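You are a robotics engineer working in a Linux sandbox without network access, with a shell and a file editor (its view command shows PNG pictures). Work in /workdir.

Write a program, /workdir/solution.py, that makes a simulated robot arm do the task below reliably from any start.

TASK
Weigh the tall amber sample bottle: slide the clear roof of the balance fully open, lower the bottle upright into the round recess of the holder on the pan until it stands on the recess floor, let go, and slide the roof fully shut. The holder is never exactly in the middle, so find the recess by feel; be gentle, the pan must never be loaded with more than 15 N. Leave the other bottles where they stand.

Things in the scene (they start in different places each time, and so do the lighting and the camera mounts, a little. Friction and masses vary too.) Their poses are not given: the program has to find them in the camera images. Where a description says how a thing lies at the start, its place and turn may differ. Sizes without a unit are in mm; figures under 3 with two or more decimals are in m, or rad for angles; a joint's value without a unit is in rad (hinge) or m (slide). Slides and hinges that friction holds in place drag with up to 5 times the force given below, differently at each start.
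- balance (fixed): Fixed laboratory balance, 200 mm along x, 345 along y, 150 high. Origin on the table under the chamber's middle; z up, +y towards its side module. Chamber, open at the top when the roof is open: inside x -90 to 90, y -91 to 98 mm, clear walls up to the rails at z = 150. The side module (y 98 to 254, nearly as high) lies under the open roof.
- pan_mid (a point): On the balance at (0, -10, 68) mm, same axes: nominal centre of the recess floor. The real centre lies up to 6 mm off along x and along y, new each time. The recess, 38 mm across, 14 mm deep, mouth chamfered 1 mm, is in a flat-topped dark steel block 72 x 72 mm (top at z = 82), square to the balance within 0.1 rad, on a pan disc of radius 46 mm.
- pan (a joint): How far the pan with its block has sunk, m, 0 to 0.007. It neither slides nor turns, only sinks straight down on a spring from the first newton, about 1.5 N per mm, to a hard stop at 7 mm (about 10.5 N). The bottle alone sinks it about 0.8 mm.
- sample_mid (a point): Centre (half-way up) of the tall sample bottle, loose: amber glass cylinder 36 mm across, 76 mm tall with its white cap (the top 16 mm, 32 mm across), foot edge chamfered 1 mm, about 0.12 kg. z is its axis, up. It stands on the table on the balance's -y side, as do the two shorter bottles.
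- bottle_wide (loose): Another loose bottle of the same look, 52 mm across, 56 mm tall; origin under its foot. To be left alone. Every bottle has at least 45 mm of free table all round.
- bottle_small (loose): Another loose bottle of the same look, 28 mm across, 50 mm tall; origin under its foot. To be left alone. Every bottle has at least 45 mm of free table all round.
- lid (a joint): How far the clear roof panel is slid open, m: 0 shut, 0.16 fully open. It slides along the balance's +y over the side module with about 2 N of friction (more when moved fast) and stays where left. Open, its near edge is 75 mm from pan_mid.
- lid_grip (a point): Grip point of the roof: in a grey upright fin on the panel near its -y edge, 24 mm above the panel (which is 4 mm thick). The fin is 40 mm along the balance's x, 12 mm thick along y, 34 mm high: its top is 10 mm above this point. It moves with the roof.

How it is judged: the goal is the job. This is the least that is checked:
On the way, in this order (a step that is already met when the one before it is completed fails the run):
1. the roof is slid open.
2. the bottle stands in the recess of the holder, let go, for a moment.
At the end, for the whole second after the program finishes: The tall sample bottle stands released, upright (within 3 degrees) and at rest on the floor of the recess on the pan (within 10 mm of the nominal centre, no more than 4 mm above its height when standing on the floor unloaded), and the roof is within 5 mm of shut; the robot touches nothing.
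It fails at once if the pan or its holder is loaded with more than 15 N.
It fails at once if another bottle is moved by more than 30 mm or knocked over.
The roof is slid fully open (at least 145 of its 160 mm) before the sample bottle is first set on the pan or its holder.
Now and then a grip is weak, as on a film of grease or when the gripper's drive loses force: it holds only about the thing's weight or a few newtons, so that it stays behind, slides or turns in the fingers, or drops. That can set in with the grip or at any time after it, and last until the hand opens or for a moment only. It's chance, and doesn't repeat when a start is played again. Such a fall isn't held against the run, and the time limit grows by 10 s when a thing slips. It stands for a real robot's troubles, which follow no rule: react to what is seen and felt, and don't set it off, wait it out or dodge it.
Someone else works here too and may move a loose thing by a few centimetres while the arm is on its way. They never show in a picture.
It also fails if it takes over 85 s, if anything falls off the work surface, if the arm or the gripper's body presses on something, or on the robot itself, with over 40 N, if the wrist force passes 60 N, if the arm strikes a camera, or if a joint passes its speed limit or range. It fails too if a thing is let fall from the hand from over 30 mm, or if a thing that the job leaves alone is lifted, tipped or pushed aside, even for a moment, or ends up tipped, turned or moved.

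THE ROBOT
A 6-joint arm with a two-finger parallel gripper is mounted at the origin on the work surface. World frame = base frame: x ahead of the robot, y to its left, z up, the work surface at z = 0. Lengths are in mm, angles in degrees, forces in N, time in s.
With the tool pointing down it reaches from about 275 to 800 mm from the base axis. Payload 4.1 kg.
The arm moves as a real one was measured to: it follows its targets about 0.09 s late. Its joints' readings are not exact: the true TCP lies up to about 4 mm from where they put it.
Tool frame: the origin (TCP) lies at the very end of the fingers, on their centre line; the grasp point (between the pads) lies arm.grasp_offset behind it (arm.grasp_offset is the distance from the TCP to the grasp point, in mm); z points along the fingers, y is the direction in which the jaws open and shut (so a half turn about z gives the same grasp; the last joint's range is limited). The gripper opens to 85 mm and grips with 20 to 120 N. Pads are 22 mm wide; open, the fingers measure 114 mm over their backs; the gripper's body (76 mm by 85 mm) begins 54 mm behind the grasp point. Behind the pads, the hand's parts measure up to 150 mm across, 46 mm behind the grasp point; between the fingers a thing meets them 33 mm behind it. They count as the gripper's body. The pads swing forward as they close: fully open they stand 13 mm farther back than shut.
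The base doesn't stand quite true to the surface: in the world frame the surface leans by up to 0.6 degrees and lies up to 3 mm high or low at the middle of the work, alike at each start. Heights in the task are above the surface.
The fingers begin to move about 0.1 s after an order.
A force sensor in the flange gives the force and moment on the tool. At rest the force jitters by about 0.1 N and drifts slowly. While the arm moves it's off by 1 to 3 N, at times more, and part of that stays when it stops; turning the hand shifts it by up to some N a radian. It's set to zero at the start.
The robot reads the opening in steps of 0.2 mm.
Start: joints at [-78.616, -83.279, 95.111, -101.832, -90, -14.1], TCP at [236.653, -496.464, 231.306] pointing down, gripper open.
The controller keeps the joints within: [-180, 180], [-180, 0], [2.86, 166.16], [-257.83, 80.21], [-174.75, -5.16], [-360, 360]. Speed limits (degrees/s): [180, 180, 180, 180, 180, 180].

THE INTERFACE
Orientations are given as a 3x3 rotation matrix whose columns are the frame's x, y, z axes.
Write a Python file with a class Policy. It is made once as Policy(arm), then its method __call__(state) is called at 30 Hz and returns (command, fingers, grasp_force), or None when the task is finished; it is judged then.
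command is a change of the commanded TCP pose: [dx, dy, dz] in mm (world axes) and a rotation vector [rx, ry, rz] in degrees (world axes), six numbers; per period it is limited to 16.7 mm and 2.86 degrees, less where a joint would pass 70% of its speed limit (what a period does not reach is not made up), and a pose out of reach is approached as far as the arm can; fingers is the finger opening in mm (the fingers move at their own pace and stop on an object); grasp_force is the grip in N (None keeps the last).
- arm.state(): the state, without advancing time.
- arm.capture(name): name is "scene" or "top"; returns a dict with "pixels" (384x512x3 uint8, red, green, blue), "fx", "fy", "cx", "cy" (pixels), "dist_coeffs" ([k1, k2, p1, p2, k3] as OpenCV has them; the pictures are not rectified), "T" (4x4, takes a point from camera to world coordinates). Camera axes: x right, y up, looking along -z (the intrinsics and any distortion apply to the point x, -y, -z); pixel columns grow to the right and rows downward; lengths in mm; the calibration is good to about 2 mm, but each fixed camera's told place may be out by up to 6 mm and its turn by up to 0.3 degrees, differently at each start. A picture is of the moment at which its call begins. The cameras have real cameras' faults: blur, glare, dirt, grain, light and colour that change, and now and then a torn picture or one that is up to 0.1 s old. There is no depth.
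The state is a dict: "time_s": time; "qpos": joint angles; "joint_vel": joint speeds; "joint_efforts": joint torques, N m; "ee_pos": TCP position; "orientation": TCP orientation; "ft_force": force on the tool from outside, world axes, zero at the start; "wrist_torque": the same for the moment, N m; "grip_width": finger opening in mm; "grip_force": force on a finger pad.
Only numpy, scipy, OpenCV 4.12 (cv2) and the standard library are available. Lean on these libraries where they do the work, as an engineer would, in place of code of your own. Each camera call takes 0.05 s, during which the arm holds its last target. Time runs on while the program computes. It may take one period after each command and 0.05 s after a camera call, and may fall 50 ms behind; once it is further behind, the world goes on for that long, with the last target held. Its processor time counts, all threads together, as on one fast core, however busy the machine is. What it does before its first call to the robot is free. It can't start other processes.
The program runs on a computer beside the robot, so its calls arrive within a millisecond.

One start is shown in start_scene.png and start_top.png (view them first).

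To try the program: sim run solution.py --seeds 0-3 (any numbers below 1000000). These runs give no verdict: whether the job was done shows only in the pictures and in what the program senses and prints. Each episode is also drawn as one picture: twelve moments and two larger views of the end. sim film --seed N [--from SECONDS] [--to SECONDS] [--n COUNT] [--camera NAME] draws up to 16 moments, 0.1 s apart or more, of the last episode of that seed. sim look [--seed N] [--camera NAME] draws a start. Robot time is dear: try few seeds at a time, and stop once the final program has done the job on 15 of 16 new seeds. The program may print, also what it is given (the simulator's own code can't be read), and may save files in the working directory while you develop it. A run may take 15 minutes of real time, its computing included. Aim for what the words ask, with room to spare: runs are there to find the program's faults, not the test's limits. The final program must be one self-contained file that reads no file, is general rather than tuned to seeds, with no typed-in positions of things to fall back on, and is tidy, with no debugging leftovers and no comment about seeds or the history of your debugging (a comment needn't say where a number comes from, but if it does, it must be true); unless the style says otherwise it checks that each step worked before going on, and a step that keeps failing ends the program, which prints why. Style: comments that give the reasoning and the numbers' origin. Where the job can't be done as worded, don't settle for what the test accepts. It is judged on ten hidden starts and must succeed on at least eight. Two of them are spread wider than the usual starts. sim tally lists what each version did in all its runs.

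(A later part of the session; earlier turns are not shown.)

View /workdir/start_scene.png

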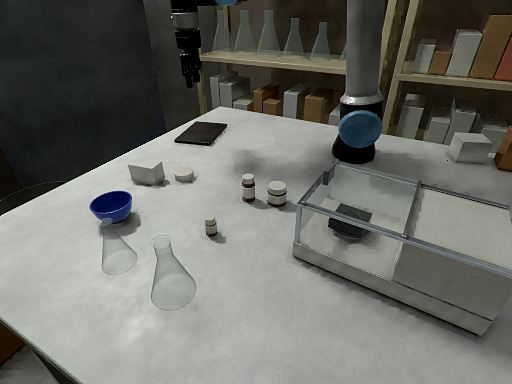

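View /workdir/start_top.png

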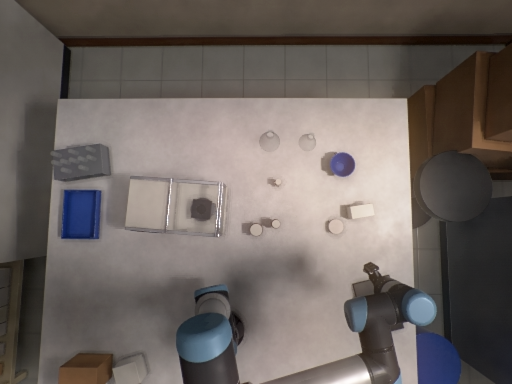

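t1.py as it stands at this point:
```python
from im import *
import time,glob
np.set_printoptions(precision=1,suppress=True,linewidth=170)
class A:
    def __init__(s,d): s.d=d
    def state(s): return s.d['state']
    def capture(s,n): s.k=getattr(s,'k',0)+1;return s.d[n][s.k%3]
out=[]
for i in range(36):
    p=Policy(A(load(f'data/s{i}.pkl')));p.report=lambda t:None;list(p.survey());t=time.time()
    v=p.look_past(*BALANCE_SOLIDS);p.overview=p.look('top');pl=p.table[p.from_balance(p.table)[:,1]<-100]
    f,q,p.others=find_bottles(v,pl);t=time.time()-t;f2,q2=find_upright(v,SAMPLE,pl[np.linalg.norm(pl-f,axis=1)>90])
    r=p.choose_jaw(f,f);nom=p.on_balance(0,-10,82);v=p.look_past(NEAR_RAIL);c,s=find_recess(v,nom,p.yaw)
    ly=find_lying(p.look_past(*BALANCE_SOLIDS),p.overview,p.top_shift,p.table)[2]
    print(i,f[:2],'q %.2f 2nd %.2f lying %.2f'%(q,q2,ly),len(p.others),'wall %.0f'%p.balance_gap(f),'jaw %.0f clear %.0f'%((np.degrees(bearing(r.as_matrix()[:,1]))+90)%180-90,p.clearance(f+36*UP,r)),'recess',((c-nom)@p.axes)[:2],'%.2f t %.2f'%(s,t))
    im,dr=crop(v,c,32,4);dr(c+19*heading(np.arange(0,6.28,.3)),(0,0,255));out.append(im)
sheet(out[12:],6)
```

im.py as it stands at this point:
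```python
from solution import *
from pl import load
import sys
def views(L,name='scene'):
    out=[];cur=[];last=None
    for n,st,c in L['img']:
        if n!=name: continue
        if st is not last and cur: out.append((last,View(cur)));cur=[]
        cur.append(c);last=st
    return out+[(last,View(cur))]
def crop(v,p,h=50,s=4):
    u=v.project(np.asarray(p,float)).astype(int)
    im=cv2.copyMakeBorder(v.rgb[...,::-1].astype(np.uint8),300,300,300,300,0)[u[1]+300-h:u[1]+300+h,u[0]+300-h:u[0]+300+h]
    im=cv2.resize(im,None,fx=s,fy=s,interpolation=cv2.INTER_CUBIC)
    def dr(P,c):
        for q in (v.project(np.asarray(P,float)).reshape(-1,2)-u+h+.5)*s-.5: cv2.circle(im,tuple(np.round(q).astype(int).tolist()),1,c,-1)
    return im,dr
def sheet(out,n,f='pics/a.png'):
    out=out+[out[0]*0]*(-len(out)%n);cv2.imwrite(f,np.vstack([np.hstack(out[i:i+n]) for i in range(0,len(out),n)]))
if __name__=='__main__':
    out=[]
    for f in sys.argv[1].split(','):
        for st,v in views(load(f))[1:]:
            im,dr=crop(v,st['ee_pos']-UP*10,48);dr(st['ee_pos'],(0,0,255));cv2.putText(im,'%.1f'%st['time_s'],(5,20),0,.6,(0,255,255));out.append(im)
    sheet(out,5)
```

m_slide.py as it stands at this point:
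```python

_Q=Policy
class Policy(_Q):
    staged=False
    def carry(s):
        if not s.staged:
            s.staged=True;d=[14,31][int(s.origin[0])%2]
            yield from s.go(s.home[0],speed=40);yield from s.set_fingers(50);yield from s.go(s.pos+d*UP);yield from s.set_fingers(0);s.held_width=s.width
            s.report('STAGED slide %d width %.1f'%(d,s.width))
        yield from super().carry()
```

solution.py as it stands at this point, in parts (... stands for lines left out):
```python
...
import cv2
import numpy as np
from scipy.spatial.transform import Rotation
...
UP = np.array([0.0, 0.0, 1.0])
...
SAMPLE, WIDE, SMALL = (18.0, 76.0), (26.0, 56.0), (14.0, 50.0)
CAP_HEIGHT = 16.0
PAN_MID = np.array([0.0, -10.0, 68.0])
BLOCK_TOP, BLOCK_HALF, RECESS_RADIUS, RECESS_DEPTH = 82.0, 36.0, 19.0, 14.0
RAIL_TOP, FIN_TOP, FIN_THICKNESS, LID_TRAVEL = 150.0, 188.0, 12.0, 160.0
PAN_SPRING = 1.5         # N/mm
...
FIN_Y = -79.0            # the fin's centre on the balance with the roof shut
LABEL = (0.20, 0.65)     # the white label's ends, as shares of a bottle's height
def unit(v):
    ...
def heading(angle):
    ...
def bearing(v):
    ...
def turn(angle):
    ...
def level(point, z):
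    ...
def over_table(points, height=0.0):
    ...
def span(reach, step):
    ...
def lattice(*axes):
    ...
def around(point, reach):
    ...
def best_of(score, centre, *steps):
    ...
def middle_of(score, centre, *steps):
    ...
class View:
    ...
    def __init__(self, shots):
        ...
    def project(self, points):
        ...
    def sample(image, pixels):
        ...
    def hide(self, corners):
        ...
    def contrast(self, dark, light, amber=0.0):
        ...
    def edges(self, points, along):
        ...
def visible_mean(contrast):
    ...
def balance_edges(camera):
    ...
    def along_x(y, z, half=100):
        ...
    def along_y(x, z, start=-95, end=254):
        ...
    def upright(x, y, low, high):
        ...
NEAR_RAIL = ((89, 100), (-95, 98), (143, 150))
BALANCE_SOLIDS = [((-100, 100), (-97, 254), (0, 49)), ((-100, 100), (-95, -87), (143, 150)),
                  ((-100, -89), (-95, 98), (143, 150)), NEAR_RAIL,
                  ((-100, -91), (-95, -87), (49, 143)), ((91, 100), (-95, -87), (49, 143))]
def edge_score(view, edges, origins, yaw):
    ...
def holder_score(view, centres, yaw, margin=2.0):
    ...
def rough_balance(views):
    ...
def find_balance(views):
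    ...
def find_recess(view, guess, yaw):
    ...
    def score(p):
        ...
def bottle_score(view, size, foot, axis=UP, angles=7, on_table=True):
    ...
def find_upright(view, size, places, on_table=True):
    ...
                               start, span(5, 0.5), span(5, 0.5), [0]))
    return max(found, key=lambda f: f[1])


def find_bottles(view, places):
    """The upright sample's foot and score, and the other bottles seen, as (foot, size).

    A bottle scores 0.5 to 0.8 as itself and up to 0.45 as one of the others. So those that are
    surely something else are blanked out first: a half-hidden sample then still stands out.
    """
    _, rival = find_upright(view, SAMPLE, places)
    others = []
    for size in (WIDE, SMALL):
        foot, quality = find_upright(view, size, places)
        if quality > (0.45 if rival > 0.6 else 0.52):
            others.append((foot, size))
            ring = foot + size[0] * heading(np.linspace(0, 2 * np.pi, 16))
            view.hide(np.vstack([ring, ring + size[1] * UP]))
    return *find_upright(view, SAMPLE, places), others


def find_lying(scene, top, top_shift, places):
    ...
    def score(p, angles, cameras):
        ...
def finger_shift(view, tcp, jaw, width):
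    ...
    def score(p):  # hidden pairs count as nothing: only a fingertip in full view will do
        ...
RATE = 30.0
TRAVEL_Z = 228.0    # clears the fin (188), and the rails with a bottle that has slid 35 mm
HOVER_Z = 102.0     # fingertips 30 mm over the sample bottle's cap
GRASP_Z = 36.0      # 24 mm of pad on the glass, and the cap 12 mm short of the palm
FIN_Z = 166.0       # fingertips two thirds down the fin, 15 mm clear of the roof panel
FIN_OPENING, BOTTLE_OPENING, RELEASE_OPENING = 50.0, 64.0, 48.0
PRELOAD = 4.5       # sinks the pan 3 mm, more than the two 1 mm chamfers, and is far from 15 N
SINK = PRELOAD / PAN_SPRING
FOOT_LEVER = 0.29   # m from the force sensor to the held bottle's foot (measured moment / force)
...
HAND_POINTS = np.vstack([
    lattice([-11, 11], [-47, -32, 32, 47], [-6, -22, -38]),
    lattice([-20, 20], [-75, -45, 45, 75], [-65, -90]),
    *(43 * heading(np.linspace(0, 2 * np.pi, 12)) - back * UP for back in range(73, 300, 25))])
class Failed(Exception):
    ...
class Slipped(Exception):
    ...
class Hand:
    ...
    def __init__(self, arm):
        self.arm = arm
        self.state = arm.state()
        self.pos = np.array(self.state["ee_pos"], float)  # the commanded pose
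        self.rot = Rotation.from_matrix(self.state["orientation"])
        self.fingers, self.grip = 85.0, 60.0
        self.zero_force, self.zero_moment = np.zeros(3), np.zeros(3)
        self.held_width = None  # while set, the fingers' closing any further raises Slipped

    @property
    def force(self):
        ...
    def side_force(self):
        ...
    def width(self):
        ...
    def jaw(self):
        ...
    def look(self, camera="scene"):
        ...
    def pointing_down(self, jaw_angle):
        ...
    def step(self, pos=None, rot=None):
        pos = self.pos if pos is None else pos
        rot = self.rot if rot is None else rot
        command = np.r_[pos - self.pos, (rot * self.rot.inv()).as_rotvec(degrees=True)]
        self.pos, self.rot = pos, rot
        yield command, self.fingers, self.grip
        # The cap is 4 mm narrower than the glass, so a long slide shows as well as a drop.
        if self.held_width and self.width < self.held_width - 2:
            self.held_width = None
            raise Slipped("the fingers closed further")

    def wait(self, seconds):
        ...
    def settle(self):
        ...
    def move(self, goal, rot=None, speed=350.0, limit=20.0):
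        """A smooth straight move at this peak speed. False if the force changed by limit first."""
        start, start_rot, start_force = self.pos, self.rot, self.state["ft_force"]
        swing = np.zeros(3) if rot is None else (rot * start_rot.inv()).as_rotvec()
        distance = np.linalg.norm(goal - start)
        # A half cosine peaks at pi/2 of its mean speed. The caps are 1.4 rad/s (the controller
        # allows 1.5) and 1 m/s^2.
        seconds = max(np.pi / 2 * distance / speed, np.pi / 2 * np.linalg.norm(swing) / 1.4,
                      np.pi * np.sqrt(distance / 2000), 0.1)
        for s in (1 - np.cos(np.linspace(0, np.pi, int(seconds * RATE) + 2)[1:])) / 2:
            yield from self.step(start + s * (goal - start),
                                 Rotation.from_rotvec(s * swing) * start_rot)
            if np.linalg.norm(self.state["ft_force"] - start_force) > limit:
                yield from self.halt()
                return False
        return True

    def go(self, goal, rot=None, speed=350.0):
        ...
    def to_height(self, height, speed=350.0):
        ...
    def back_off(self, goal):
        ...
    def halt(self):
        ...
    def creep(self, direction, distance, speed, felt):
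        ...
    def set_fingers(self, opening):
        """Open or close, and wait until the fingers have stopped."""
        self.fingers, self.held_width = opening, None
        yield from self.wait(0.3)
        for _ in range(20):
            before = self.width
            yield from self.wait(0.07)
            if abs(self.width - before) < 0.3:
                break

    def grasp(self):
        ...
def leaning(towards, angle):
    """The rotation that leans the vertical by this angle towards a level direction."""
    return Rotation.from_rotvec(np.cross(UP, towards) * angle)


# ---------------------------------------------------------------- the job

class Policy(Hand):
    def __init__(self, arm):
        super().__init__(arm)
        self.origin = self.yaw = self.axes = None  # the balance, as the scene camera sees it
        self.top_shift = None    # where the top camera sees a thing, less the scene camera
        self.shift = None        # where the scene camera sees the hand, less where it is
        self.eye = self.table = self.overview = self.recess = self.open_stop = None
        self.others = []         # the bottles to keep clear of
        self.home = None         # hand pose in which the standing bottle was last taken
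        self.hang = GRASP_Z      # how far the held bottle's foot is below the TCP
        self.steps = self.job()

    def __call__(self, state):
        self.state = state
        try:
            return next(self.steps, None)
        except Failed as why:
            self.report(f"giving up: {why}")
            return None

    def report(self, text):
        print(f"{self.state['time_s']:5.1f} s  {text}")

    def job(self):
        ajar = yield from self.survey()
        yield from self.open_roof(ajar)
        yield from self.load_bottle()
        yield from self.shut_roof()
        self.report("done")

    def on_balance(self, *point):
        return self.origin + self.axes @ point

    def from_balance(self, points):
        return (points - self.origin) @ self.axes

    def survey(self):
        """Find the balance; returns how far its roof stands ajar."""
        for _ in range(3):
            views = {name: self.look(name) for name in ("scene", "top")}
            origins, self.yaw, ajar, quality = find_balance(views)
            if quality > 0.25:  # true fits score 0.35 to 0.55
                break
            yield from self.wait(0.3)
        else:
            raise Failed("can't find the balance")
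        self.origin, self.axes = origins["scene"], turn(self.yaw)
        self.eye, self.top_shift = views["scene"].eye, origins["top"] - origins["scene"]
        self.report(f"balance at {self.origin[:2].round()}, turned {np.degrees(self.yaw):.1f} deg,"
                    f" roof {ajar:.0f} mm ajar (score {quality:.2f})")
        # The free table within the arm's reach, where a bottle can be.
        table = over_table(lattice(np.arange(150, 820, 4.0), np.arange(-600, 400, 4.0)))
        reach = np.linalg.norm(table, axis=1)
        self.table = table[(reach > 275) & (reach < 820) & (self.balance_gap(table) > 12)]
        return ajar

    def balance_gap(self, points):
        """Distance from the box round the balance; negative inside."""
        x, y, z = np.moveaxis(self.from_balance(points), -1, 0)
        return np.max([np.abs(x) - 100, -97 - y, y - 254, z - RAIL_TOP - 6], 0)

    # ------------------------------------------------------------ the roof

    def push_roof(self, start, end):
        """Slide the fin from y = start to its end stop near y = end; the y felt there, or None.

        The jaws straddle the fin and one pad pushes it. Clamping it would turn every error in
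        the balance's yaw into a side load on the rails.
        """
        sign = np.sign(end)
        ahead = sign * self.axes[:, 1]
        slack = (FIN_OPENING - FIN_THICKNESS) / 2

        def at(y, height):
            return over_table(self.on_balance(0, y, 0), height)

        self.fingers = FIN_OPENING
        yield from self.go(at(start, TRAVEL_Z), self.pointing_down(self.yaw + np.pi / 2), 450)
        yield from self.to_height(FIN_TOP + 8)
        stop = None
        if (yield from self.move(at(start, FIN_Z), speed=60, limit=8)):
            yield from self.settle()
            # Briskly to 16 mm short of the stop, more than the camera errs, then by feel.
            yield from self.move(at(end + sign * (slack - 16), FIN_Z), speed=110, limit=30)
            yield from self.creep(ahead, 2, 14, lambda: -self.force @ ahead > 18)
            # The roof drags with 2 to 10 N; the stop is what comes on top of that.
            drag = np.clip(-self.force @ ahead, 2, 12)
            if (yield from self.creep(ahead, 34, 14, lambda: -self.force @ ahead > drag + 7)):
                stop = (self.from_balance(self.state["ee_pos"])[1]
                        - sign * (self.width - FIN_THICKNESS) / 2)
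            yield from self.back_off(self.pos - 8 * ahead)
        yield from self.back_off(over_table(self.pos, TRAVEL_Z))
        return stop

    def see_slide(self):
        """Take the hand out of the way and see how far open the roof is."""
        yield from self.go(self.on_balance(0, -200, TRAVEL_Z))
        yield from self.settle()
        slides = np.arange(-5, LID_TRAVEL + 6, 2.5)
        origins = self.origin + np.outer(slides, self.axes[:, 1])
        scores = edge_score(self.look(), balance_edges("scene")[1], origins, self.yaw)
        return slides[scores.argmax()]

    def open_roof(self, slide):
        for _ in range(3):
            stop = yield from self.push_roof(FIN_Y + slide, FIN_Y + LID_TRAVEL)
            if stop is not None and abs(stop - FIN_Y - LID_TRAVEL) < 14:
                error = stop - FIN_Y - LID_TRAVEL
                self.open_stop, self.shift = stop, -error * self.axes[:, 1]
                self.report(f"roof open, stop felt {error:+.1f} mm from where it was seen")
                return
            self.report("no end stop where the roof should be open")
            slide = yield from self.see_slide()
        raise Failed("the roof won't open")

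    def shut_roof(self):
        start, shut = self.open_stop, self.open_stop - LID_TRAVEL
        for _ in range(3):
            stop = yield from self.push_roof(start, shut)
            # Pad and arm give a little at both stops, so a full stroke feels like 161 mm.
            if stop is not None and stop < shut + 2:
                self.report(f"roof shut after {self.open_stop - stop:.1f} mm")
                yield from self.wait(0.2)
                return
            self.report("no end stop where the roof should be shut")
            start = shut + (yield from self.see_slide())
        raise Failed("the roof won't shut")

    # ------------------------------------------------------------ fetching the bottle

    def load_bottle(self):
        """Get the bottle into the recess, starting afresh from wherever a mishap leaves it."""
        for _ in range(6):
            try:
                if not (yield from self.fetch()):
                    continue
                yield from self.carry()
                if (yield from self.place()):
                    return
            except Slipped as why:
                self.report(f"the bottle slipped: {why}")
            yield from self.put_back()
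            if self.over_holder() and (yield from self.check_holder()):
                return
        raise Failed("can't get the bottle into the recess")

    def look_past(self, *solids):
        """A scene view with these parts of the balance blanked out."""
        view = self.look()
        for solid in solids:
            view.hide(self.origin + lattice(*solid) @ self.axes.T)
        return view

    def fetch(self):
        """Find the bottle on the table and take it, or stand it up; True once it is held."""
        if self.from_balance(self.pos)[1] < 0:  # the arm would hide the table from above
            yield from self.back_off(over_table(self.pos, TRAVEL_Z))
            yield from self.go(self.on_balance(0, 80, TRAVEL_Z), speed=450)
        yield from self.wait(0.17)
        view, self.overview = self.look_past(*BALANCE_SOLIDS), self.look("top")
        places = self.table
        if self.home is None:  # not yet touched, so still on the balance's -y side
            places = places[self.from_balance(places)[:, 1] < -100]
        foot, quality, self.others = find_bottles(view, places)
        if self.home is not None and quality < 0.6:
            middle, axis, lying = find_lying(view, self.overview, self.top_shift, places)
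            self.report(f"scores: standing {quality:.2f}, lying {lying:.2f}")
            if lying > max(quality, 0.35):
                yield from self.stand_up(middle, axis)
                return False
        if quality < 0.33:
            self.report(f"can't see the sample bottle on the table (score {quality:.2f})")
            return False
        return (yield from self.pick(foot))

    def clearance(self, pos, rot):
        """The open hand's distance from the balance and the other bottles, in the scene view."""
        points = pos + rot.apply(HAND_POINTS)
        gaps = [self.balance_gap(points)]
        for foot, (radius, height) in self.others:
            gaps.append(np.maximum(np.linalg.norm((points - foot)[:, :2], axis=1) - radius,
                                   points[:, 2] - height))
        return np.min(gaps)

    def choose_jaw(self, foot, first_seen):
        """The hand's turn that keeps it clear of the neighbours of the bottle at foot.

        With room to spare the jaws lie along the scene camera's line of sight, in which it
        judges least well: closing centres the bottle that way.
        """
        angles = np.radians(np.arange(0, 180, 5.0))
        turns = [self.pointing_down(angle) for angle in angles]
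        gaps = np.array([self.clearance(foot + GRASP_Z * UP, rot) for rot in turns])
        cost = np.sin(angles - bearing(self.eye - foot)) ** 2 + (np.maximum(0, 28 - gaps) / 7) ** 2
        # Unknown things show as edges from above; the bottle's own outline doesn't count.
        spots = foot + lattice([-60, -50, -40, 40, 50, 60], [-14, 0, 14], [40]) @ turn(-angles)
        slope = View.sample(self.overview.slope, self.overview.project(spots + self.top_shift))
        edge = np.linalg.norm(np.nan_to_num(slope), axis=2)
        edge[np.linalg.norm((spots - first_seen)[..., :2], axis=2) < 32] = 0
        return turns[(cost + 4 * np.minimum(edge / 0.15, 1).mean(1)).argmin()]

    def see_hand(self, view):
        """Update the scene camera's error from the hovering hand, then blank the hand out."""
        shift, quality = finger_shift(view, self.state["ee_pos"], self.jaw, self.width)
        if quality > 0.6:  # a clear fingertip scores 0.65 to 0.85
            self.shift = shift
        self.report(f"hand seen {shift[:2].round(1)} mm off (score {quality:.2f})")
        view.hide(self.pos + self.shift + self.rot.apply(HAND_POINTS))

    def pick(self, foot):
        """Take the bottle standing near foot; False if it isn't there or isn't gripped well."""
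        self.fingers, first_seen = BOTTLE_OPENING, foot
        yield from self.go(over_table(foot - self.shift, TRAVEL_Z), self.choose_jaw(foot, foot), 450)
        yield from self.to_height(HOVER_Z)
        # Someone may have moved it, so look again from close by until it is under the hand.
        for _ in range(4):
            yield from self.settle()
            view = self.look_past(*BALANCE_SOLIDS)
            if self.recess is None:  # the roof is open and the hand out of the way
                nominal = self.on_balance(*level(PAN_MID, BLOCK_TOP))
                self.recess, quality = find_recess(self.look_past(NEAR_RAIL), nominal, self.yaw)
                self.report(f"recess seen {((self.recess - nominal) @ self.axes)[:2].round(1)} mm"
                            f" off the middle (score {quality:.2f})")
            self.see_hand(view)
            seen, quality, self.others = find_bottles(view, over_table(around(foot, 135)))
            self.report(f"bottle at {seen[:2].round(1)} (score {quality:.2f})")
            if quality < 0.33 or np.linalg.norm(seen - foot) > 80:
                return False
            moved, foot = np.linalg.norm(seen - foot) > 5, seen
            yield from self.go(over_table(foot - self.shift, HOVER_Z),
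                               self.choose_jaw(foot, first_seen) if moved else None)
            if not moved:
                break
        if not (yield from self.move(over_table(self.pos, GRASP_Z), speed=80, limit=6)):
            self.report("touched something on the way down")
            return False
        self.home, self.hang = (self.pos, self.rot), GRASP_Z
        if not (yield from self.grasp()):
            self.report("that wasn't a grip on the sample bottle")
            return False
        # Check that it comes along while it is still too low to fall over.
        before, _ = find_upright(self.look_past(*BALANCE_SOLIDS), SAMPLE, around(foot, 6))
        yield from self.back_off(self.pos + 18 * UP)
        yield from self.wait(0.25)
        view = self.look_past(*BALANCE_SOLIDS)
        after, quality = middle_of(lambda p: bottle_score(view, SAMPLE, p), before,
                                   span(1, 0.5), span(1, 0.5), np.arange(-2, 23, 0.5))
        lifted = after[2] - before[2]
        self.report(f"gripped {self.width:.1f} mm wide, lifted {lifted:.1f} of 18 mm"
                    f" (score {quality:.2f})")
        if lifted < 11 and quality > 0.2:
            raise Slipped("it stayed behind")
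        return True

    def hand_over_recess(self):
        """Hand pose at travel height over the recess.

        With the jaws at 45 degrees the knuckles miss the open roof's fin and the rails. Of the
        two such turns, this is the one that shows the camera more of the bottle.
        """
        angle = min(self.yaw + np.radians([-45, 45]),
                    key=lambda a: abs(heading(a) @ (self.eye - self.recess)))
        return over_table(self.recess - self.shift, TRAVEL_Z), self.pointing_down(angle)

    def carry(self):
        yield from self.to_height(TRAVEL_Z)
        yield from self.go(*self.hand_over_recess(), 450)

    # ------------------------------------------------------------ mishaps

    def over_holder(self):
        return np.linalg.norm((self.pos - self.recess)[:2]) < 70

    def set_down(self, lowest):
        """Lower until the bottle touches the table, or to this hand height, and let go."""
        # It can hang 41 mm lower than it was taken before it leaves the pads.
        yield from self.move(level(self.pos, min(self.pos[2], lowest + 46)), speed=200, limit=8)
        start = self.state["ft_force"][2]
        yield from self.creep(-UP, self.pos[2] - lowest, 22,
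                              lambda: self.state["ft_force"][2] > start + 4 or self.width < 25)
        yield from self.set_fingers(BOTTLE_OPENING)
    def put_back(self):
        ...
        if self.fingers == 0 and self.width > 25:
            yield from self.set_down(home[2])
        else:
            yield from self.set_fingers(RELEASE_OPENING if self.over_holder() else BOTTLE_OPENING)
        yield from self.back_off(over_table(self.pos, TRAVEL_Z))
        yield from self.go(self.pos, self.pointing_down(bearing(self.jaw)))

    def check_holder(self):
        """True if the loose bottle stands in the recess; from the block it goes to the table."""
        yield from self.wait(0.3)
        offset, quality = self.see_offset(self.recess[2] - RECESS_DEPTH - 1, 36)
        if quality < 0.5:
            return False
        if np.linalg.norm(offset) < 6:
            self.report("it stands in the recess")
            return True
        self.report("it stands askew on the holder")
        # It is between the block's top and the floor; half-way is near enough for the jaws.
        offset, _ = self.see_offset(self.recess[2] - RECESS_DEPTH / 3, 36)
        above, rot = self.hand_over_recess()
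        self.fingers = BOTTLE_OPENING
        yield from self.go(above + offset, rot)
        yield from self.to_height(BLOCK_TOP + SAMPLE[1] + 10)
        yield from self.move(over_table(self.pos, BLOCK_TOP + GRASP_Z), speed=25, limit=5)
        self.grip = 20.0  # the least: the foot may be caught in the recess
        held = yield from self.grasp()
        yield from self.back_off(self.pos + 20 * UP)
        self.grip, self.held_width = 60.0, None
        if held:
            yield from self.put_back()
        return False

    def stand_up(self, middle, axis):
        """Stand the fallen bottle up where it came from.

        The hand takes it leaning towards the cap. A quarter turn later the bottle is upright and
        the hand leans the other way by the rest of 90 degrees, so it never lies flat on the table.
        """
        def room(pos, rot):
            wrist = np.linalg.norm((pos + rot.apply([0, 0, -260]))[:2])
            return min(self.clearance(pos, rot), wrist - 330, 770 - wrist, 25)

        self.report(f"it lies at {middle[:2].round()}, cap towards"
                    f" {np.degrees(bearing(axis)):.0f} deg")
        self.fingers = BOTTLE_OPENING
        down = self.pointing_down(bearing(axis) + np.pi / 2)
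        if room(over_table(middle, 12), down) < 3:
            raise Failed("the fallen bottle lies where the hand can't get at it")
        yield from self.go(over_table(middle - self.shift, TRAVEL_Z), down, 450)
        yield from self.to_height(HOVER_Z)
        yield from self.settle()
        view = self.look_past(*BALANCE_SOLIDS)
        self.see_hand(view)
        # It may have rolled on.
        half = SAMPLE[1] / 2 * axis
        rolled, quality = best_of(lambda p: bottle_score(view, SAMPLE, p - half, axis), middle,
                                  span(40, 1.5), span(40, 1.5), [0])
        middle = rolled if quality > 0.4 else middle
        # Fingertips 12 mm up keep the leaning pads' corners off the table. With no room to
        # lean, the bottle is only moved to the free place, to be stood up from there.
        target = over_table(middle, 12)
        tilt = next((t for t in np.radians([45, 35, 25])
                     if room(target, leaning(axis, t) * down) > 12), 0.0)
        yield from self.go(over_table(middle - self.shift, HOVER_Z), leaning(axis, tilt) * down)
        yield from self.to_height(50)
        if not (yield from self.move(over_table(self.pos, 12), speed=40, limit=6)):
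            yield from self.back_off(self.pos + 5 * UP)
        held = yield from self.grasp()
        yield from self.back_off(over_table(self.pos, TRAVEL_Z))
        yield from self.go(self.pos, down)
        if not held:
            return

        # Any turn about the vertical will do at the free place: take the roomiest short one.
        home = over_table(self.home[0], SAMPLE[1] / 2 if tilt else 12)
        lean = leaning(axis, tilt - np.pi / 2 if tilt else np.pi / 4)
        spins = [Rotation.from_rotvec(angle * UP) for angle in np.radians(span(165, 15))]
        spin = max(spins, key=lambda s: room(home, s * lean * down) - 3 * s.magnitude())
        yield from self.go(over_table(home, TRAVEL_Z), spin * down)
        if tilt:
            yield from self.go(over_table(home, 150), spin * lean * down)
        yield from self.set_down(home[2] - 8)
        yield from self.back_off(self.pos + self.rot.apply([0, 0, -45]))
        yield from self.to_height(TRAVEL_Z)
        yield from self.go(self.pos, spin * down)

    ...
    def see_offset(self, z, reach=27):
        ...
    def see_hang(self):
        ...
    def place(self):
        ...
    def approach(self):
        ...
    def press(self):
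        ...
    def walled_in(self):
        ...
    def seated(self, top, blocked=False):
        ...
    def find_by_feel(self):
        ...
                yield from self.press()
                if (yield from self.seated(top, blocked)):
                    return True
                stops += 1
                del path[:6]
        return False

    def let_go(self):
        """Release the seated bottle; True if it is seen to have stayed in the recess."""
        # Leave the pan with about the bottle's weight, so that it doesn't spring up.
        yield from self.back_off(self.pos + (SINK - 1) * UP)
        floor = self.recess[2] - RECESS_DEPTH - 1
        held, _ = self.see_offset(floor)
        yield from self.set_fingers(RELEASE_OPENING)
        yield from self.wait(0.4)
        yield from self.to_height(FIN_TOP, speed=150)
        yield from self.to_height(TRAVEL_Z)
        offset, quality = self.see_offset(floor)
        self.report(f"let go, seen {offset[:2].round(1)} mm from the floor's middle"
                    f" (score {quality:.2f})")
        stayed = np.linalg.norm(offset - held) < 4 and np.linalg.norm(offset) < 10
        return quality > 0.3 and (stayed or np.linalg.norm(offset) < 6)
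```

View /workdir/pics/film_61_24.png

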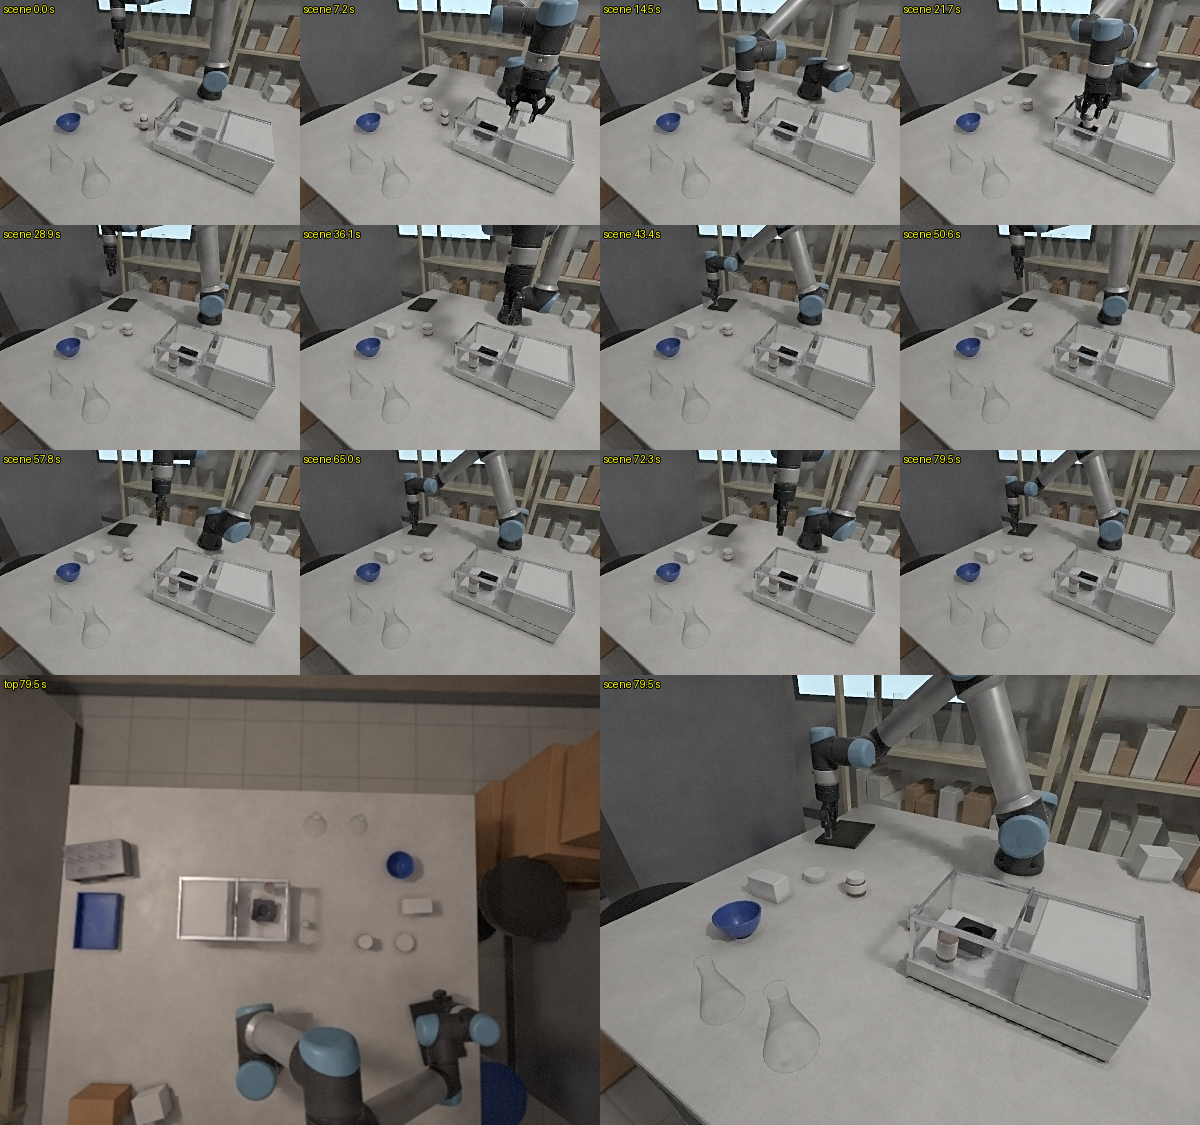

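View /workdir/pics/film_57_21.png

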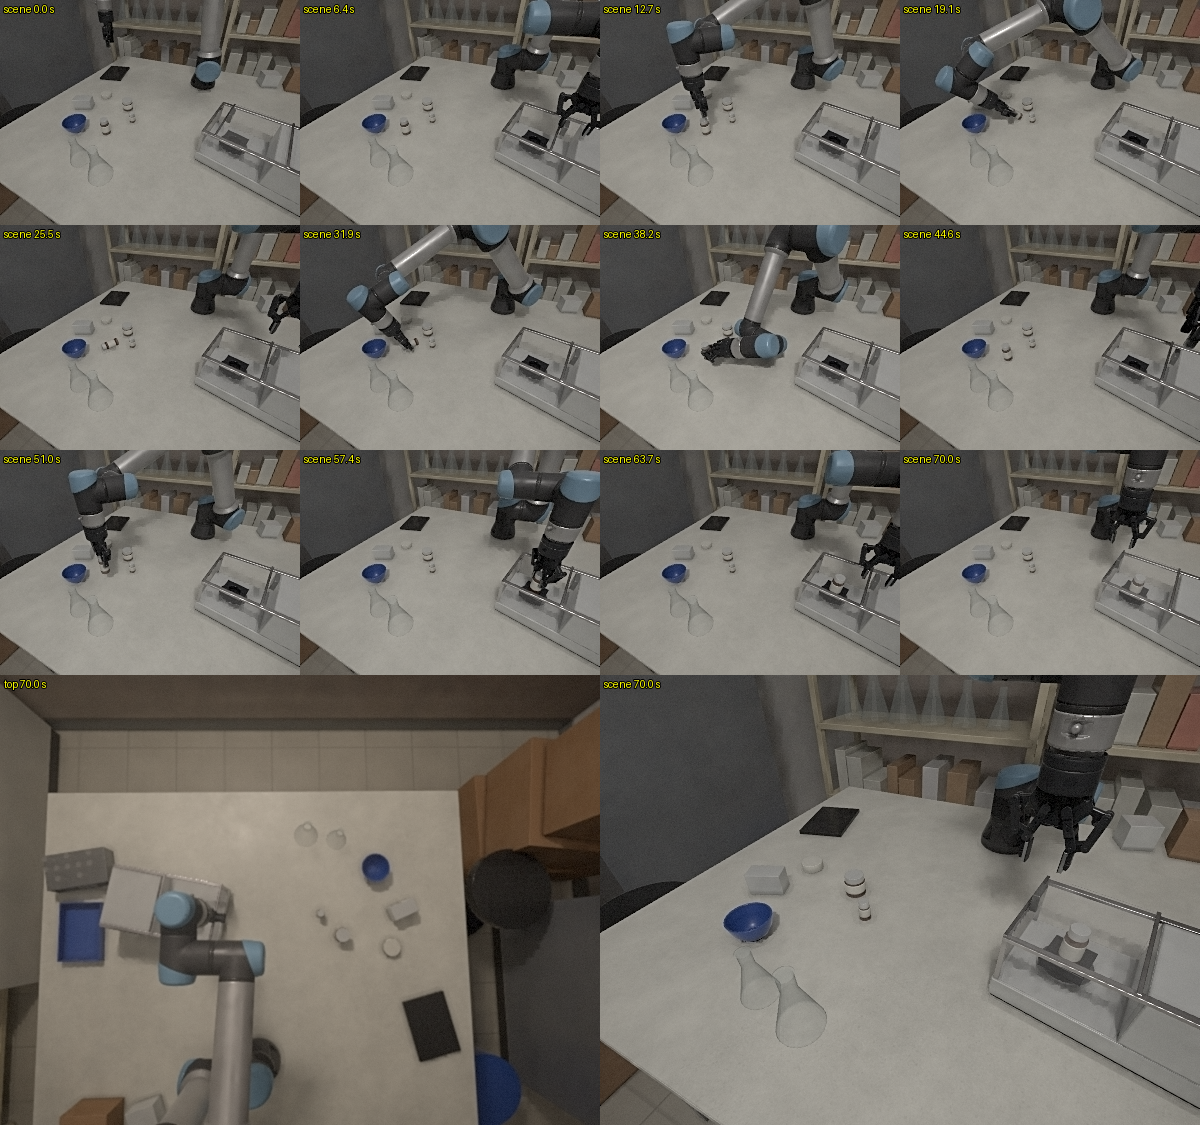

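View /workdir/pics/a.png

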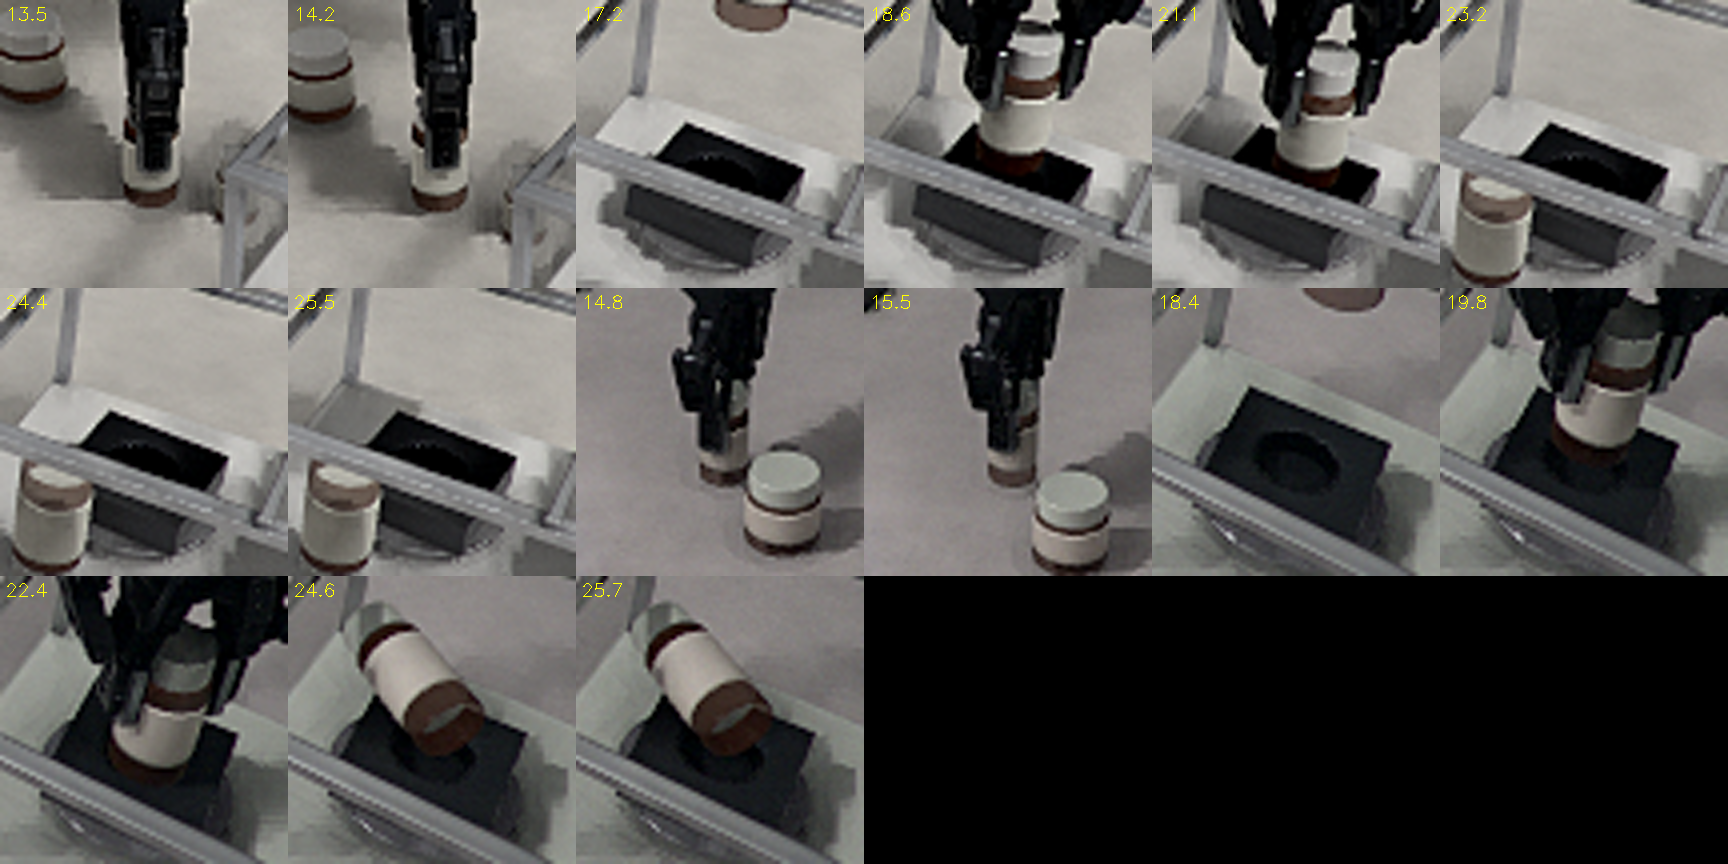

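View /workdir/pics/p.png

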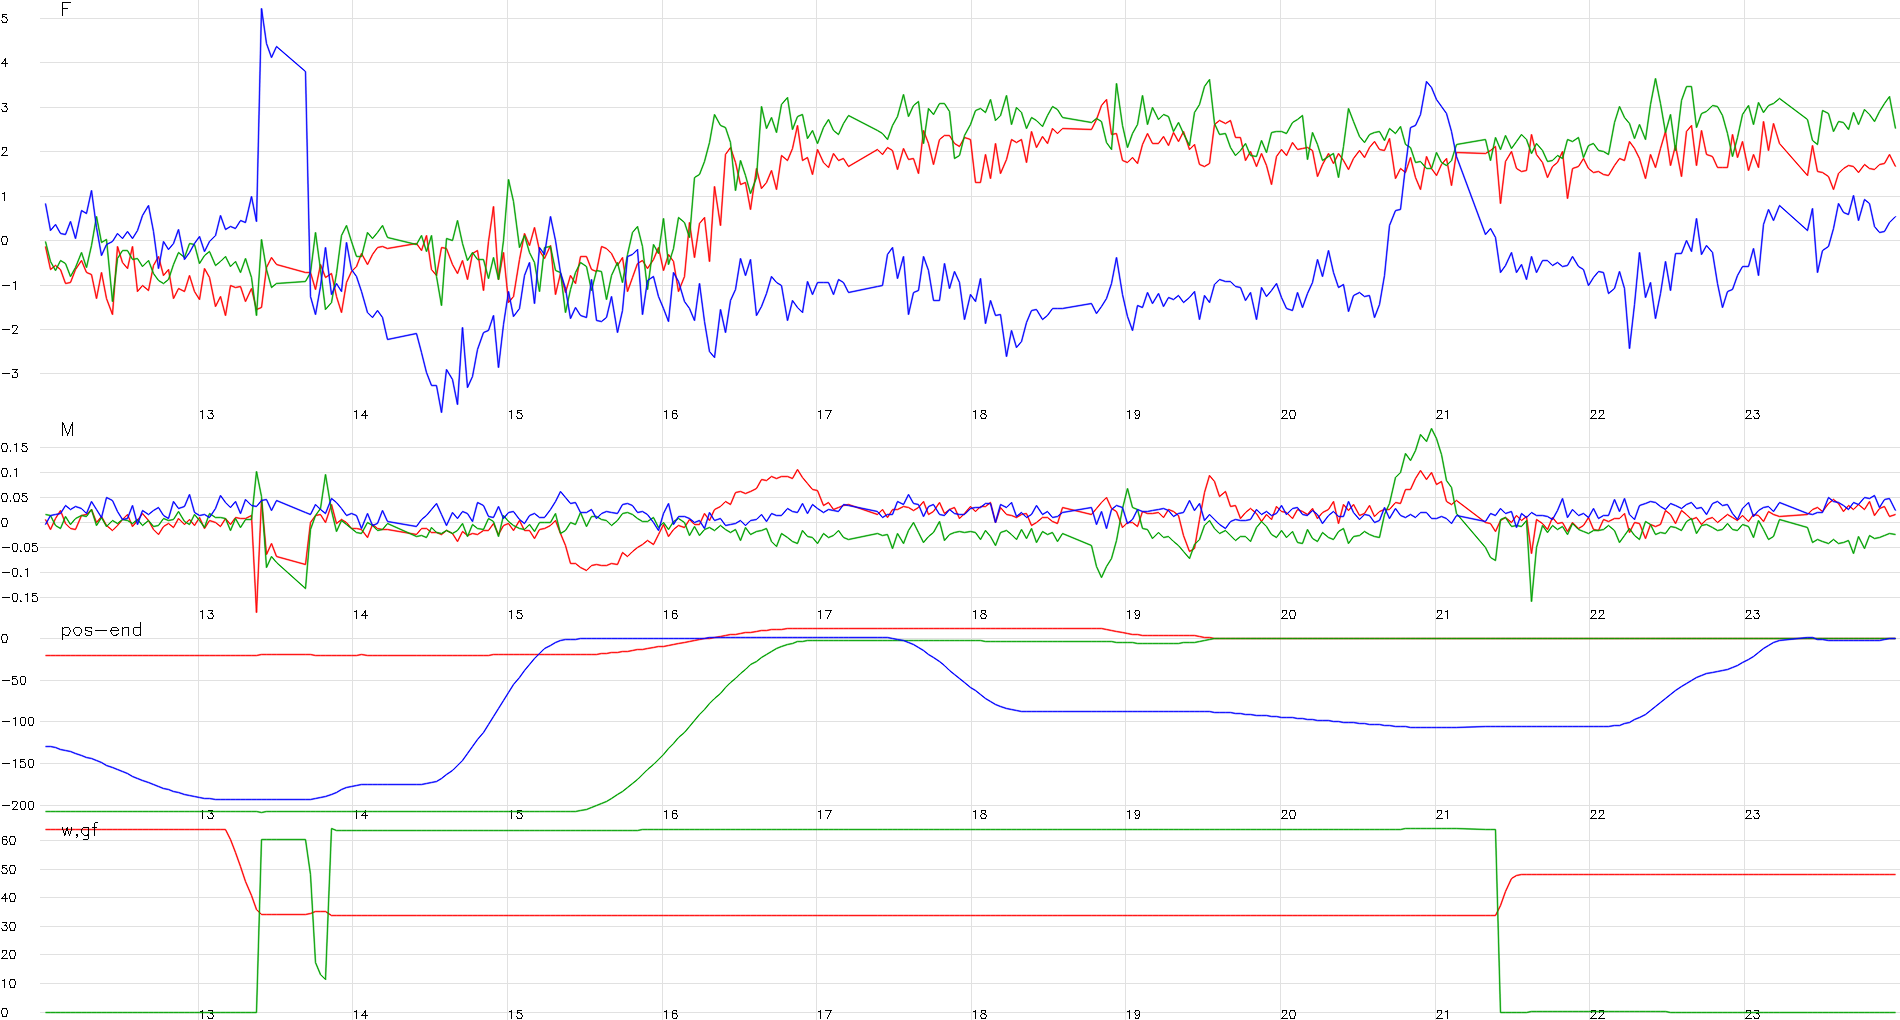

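```bash
cd /workdir; python3 - <<'E'
s=open('solution.py').read()
def rep(a,b):
    global s
    assert s.count(a)==1,a
    s=s.replace(a,b)
def between(a,b,new):
    global s
    i=s.index(a);j=s.index(b,i) if b else len(s);s=s[:i]+new+s[j:]
s=s.replace("self.rgb","rgb")
rep('''    return *find_upright(view, SAMPLE, places), others
''','''    foot, quality = find_upright(view, SAMPLE, places)
    if quality < 0.48:
        # So poor a score is only credible for a bottle that is partly behind something.
        probes = places[:, None] + lattice([-12, 12], [-12, 12], [10, 55])
        hidden = np.isnan(view.sample(view.log, view.project(probes))).any(1)
        foot, quality = find_upright(view, SAMPLE, places[hidden]) if hidden.any() else (foot, 0)
    return foot, quality, others
''')
rep("A bottle scores 0.5 to 0.8 as itself","In full view a bottle scores 0.5 to 0.85 as itself")
rep('''as itself and up to 0.45 as one of the others. So those that are
    surely something else are blanked out first: a half-hidden sample then still stands out.''','''as itself and up to 0.45 as one of the others. So
    those that are surely something else are blanked out first: a half-hidden sample then still
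    stands out.''')
rep('''raises Slipped

''','''raises Slipped
        self.least_grip = 0.0   # and so does a pad force below this

''')
rep('''        if self.held_width and self.width < self.held_width - 2:
            self.held_width = None
            raise Slipped("the fingers closed further")
''','''        if self.held_width:
            closed = self.width < self.held_width - 2
            if closed or self.state["grip_force"] < self.least_grip:
                self.held_width = None
                raise Slipped("the fingers closed further" if closed else "the grip went weak")
''')
rep('''        self.fingers, self.held_width = opening, None
''','''        self.fingers, self.held_width, self.least_grip = opening, None, 0.0
''')
between("        # A half cosine peaks","        for s in (1 - np.cos",'''        angle = np.linalg.norm(swing)
        sweep = abs(bearing(goal) - bearing(start))
        # A half cosine peaks at pi/2 of its mean speed. The controller allows the tool 1.5 rad/s
        # and a joint 2.2; the last joint may have to add the base's sweep to the tool's turn.
        seconds = max(np.pi / 2 * max(distance / speed, angle / 1.4, (angle + sweep) / 2.0),
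                      np.pi * np.sqrt(distance / 2000),  # at most 1 m/s^2
                      0.1)
''')
rep("            if self.over_holder() and (yield from self.check_holder()):","            if self.over_holder() and (yield from self.fell_into_recess()):")
rep('''        if quality < 0.33:
            self.report''','''            if quality < 0.48 and np.linalg.norm((foot - self.home[0])[:2]) > 45:
                quality = 0  # half hidden, it is only looked for where it was put down
        if quality < 0.33:
            self.report''')
rep('''            self.report(f"can't see the sample bottle on the table (score {quality:.2f})")
''','''            self.report("can't see the sample bottle on the table")
''')
rep('''        self.home, self.hang = (self.pos, self.rot), GRASP_Z
''','''        first_try, self.home = self.home is None, (self.pos, self.rot)
''')
rep('''        # Check that it comes along while''','''        # While the hand is over the bottle's own place, a weak grip is best put straight down.
        self.least_grip = self.grip / 2
        # Check that it comes along while''')
rep('''        if lifted < 11 and quality > 0.2:
''','''        # The lift is seen to about 2 mm; after a first try only a gross slide is worth the time.
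        if lifted < (14 if first_try else 9) and quality > 0.2:
''')
rep('''        yield from self.to_height(TRAVEL_Z)
        yield from self.go(*self.hand_over_recess(), 450)
''','')
between("    def hand_over_recess","    # ------------------------------------------------------------ mishaps",'''    def carry(self):
        """Bring the bottle over the recess."""
        yield from self.to_height(TRAVEL_Z)
        self.least_grip = 0.0  # from here on the holder is as near as the table
        # With the jaws at 45 degrees the knuckles miss the open roof's fin and the rails. Of the
        # two such turns, take the one that shows the camera more of the bottle.
        angle = min(self.yaw + np.radians([-45, 45]),
                    key=lambda a: abs(heading(a) @ (self.eye - self.recess)))
        yield from self.go(over_table(self.recess - self.shift, TRAVEL_Z),
                           self.pointing_down(angle), 450)

''')
between("    def check_holder","    def stand_up",'''    def fell_into_recess(self):
        """Whether a bottle lost over the holder stands in the recess all the same."""
        yield from self.wait(0.5)
        offset, quality = self.see_offset(self.recess[2] - RECESS_DEPTH - 1)
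        self.report(f"seen {offset[:2].round(1)} mm from the floor's middle (score {quality:.2f})")
        return quality > 0.45 and np.linalg.norm(offset) < 6

''')
rep('''        yield from self.to_height(50)
''','''        yield from self.to_height(50)
        yield from self.settle()
''')
rep('''        yield from self.set_down(home[2] - 8)
''','''        yield from self.settle()
        yield from self.set_down(home[2] - 8)
''')
between("    def let_go",None,'''    def let_go(self):
        """Release the seated bottle; True if it is seen to have stayed in the recess."""
        # Leave the pan with about the bottle's weight, so that it doesn't spring up.
        yield from self.back_off(self.pos + (SINK - 1) * UP)
        floor = self.recess[2] - RECESS_DEPTH - 1
        held, _ = self.see_offset(floor)

        def stayed():
            offset, quality = self.see_offset(floor)
            self.report(f"let go, seen {offset[:2].round(1)} mm from the floor's middle"
                        f" (score {quality:.2f})")
            return quality > 0.3 and min(np.linalg.norm(offset), np.linalg.norm(offset - held)) < 6

        yield from self.set_fingers(RELEASE_OPENING)
        # From the rim it would topple into the chamber, out of reach: look while the fingers
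        # still fence it in.
        if not stayed():
            yield from self.set_fingers(0)
            return False
        yield from self.wait(0.3)
        yield from self.to_height(FIN_TOP, speed=150)
        yield from self.to_height(TRAVEL_Z)
        return stayed()
''')
rep('''        yield from self.go(over_table(foot - self.shift, TRAVEL_Z), self.choose_jaw(foot, foot), 450)
''','''        yield from self.go(over_table(foot - self.shift, TRAVEL_Z),
                           self.choose_jaw(foot, first_seen), 450)
''')
open('solution.py','w').write(s)
s=open('im.py').read()
s=s.replace("import sys\n","import sys\n_i=View.__init__\ndef _n(s,sh): _i(s,sh);s.rgb=np.median([c['pixels'] for c in sh],0)\nView.__init__=_n\n",1);open('im.py','w').write(s)
E
sed -i 's/d=\[14,31\]\[int(s.origin\[0\])%2\]/d=30/' m_slide.py
cat > m_stay.py <<'E'

_Q=Policy
class Policy(_Q):
    staged=False
    def grasp(s):
        ok=yield from super().grasp()
        if not s.staged: s.staged=True;s.fingers=39;s.grip=0.1;s.report('STAGED loose fingers');s.loose=True
        return ok
    def put_back(s):
        s.grip=60.;s.fingers=0 if s.fingers==39 else s.fingers
        yield from super().put_back()
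E
python3 t1.py | cut -c1-48 | sed -n '17,18p;27p;33p'
cat solution.py dev.py m_slide.py > try.py; sim run try.py --seeds 27 | grep -v "hand seen"; cat solution.py dev.py m_askew.py > try.py; sim run try.py --seeds 28-29 | grep -v "hand seen"; sed -i 's/s.grip=0.1;//' m_stay.py; cat solution.py dev.py m_stay.py > try.py; sim run try.py --seeds 31 | grep -v "hand seen"
```

```text
16 [ 477.9 -200.2] q 0.43 2nd 0.33 lying 0.33 1 
17 [ 463.9 -186.2] q 0.48 2nd 0.31 lying 0.30 2 
26 [ 471.5 -171. ] q 0.64 2nd 0.38 lying 0.34 2 
32 [ 544.  -268.3] q 0.67 2nd 0.41 lying 0.30 2 
seed 27: ran (34.59 s, 0.89 s of it while the program computed)
  peaks (forces smoothed over 0.04 s; joint_speed as a share of its limit): {'wrist_N': 17.64, 'joint_speed': 0.65}; upsets: ['sample was moved 32 mm at 2.0 s']
  printed:
    LOG logs/222731_13343.pkl
      0.0 s  balance at [702.  72.], turned -4.2 deg, roof 8 mm ajar (score 0.38)
      8.5 s  roof open, stop felt -10.2 mm from where it was seen
     11.8 s  recess seen [ 6.6 -2.1] mm off the middle (score 1.07)
     11.8 s  bottle at [ 508.6 -200.1] (score 0.70)
     14.9 s  gripped 34.0 mm wide, lifted 18.0 of 18 mm (score 0.63)
     16.9 s  STAGED slide 30 width 29.4
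     19.4 s  over the balance: -2.7 mm sideways, 31.6 mm low (score 0.68)
     20.5 s  over the holder: [1.1 0.8] mm off (score 0.77)
     23.6 s  15.5 mm deep, seen [-0.7  0.6] mm from the floor's middle (score 0.80)
     24.4 s  let go, seen [-0.4 -0.1] mm from the floor's middle (score 0.83)
     25.9 s  let go, seen [-0.3 -0.1] mm from the floor's middle (score 0.82)
     33.1 s  roof shut after 161.2 mm
     33.3 s  done
seed 27 drawn, picture: /workdir/pics/film_62_27.png
1 run
seed 28: ran (31.76 s, 2.52 s of it while the program computed)
  peaks (forces smoothed over 0.04 s; joint_speed as a share of its limit): {'wrist_N': 13.86, 'joint_speed': 0.62}
  printed:
    LOG logs/222770_15734.pkl
      0.0 s  balance at [546.  60.], turned -12.6 deg, roof 25 mm ajar (score 0.45)
      8.2 s  roof open, stop felt -3.2 mm from where it was seen
     12.0 s  recess seen [-5.9  0.6] mm off the middle (score 1.02)
     12.0 s  bottle at [ 447.9 -368.2] (score 0.81)
     15.0 s  gripped 34.0 mm wide, lifted 17.3 of 18 mm (score 0.66)
     18.0 s  over the balance: -2.3 mm sideways, 1.1 mm low (score 0.83)
     19.4 s  over the holder: [2.8 1.7] mm off (score 0.83)
     21.8 s  STAGED release on the rim
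     22.4 s  let go, seen [-14.   -6.1] mm from the floor's middle (score 0.86)
     24.1 s  let go, seen [29.5 26.5] mm from the floor's middle (score 0.56)
     25.4 s  seen [29.3 26.5] mm from the floor's middle (score 0.56)
     26.6 s  scores: standing 0.26, lying 0.30
     26.6 s  can't see the sample bottle on the table
     27.4 s  scores: standing 0.26, lying 0.30
     27.4 s  can't see the sample bottle on the table
     28.2 s  scores: standing 0.26, lying 0.31
     28.2 s  can't see the sample bottle on the table
     29.0 s  scores: standing 0.26, lying 0.23
     29.0 s  can't see the sample bottle on the table
     29.9 s  scores: standing 0.26, lying 0.30
     29.9 s  can't see the sample bottle on the table
     29.9 s  giving up: can't get the bottle into the recess
seed 29: ran (32.5 s, 2.75 s of it while the program computed)
  peaks (forces smoothed over 0.04 s; joint_speed as a share of its limit): {'wrist_N': 13.87, 'joint_speed': 0.63}
  printed:
    LOG logs/222770_15735.pkl
      0.0 s  balance at [629. 106.], turned -6.0 deg, roof 0 mm ajar (score 0.45)
      9.5 s  roof open, stop felt +4.5 mm from where it was seen
     12.8 s  recess seen [-3.7 -4.6] mm off the middle (score 0.99)
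     12.8 s  bottle at [ 484.3 -224.9] (score 0.73)
     15.8 s  gripped 34.0 mm wide, lifted 17.8 of 18 mm (score 0.58)
     18.6 s  over the balance: -1.3 mm sideways, 1.8 mm low (score 0.65)
     20.0 s  over the holder: [4.1 0.5] mm off (score 0.62)
     22.4 s  STAGED release on the rim
     23.1 s  let go, seen [-21.7 -16.8] mm from the floor's middle (score 0.27)
     25.9 s  seen [  7.8 -28.6] mm from the floor's middle (score 0.23)
     27.1 s  scores: standing 0.27, lying 0.22
     27.1 s  can't see the sample bottle on the table
     28.1 s  scores: standing 0.27, lying 0.21
     28.1 s  can't see the sample bottle on the table
     28.9 s  scores: standing 0.20, lying 0.21
     28.9 s  can't see the sample bottle on the table
     29.6 s  scores: standing 0.20, lying 0.21
     29.6 s  can't see the sample bottle on the table
     30.5 s  scores: standing 0.28, lying 0.21
     30.5 s  can't see the sample bottle on the table
     30.5 s  giving up: can't get the bottle into the recess
seed 28 drawn, picture: /workdir/pics/film_64_28.png
seed 29 drawn, picture: /workdir/pics/film_64_29.png
2 run
seed 31: ran (42.4 s, 1.02 s of it while the program computed)
  peaks (forces smoothed over 0.04 s; joint_speed as a share of its limit): {'wrist_N': 24.71, 'joint_speed': 0.51}; upsets: ['sample was moved 18 mm at 10.1 s']
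  printed:
    LOG logs/222822_23348.pkl
      0.0 s  balance at [566. -50.], turned 0.0 deg, roof 38 mm ajar (score 0.52)
      8.3 s  roof open, stop felt +4.6 mm from where it was seen
     11.5 s  recess seen [ 4.8 -4.5] mm off the middle (score 0.68)
     11.5 s  bottle at [ 603.9 -321. ] (score 0.75)
     12.5 s  bottle at [ 603.8 -321. ] (score 0.75)
     14.6 s  STAGED loose fingers
     14.8 s  the bottle slipped: the grip went weak
     21.4 s  bottle at [ 605.6 -320.5] (score 0.75)
     24.2 s  gripped 34.0 mm wide, lifted 18.2 of 18 mm (score 0.58)
     26.8 s  over the balance: 2.8 mm sideways, 0.1 mm low (score 0.73)
     28.2 s  over the holder: [2.7 1.5] mm off (score 0.81)
     31.2 s  14.5 mm deep, seen [-0.6 -0.3] mm from the floor's middle (score 0.75)
     32.0 s  let go, seen [-0.8 -0.2] mm from the floor's middle (score 0.76)
     33.8 s  let go, seen [-0.7 -0.6] mm from the floor's middle (score 0.77)
     40.9 s  roof shut after 161.0 mm
     41.1 s  done
seed 31 drawn, picture: /workdir/pics/film_65_31.png
1 run
```

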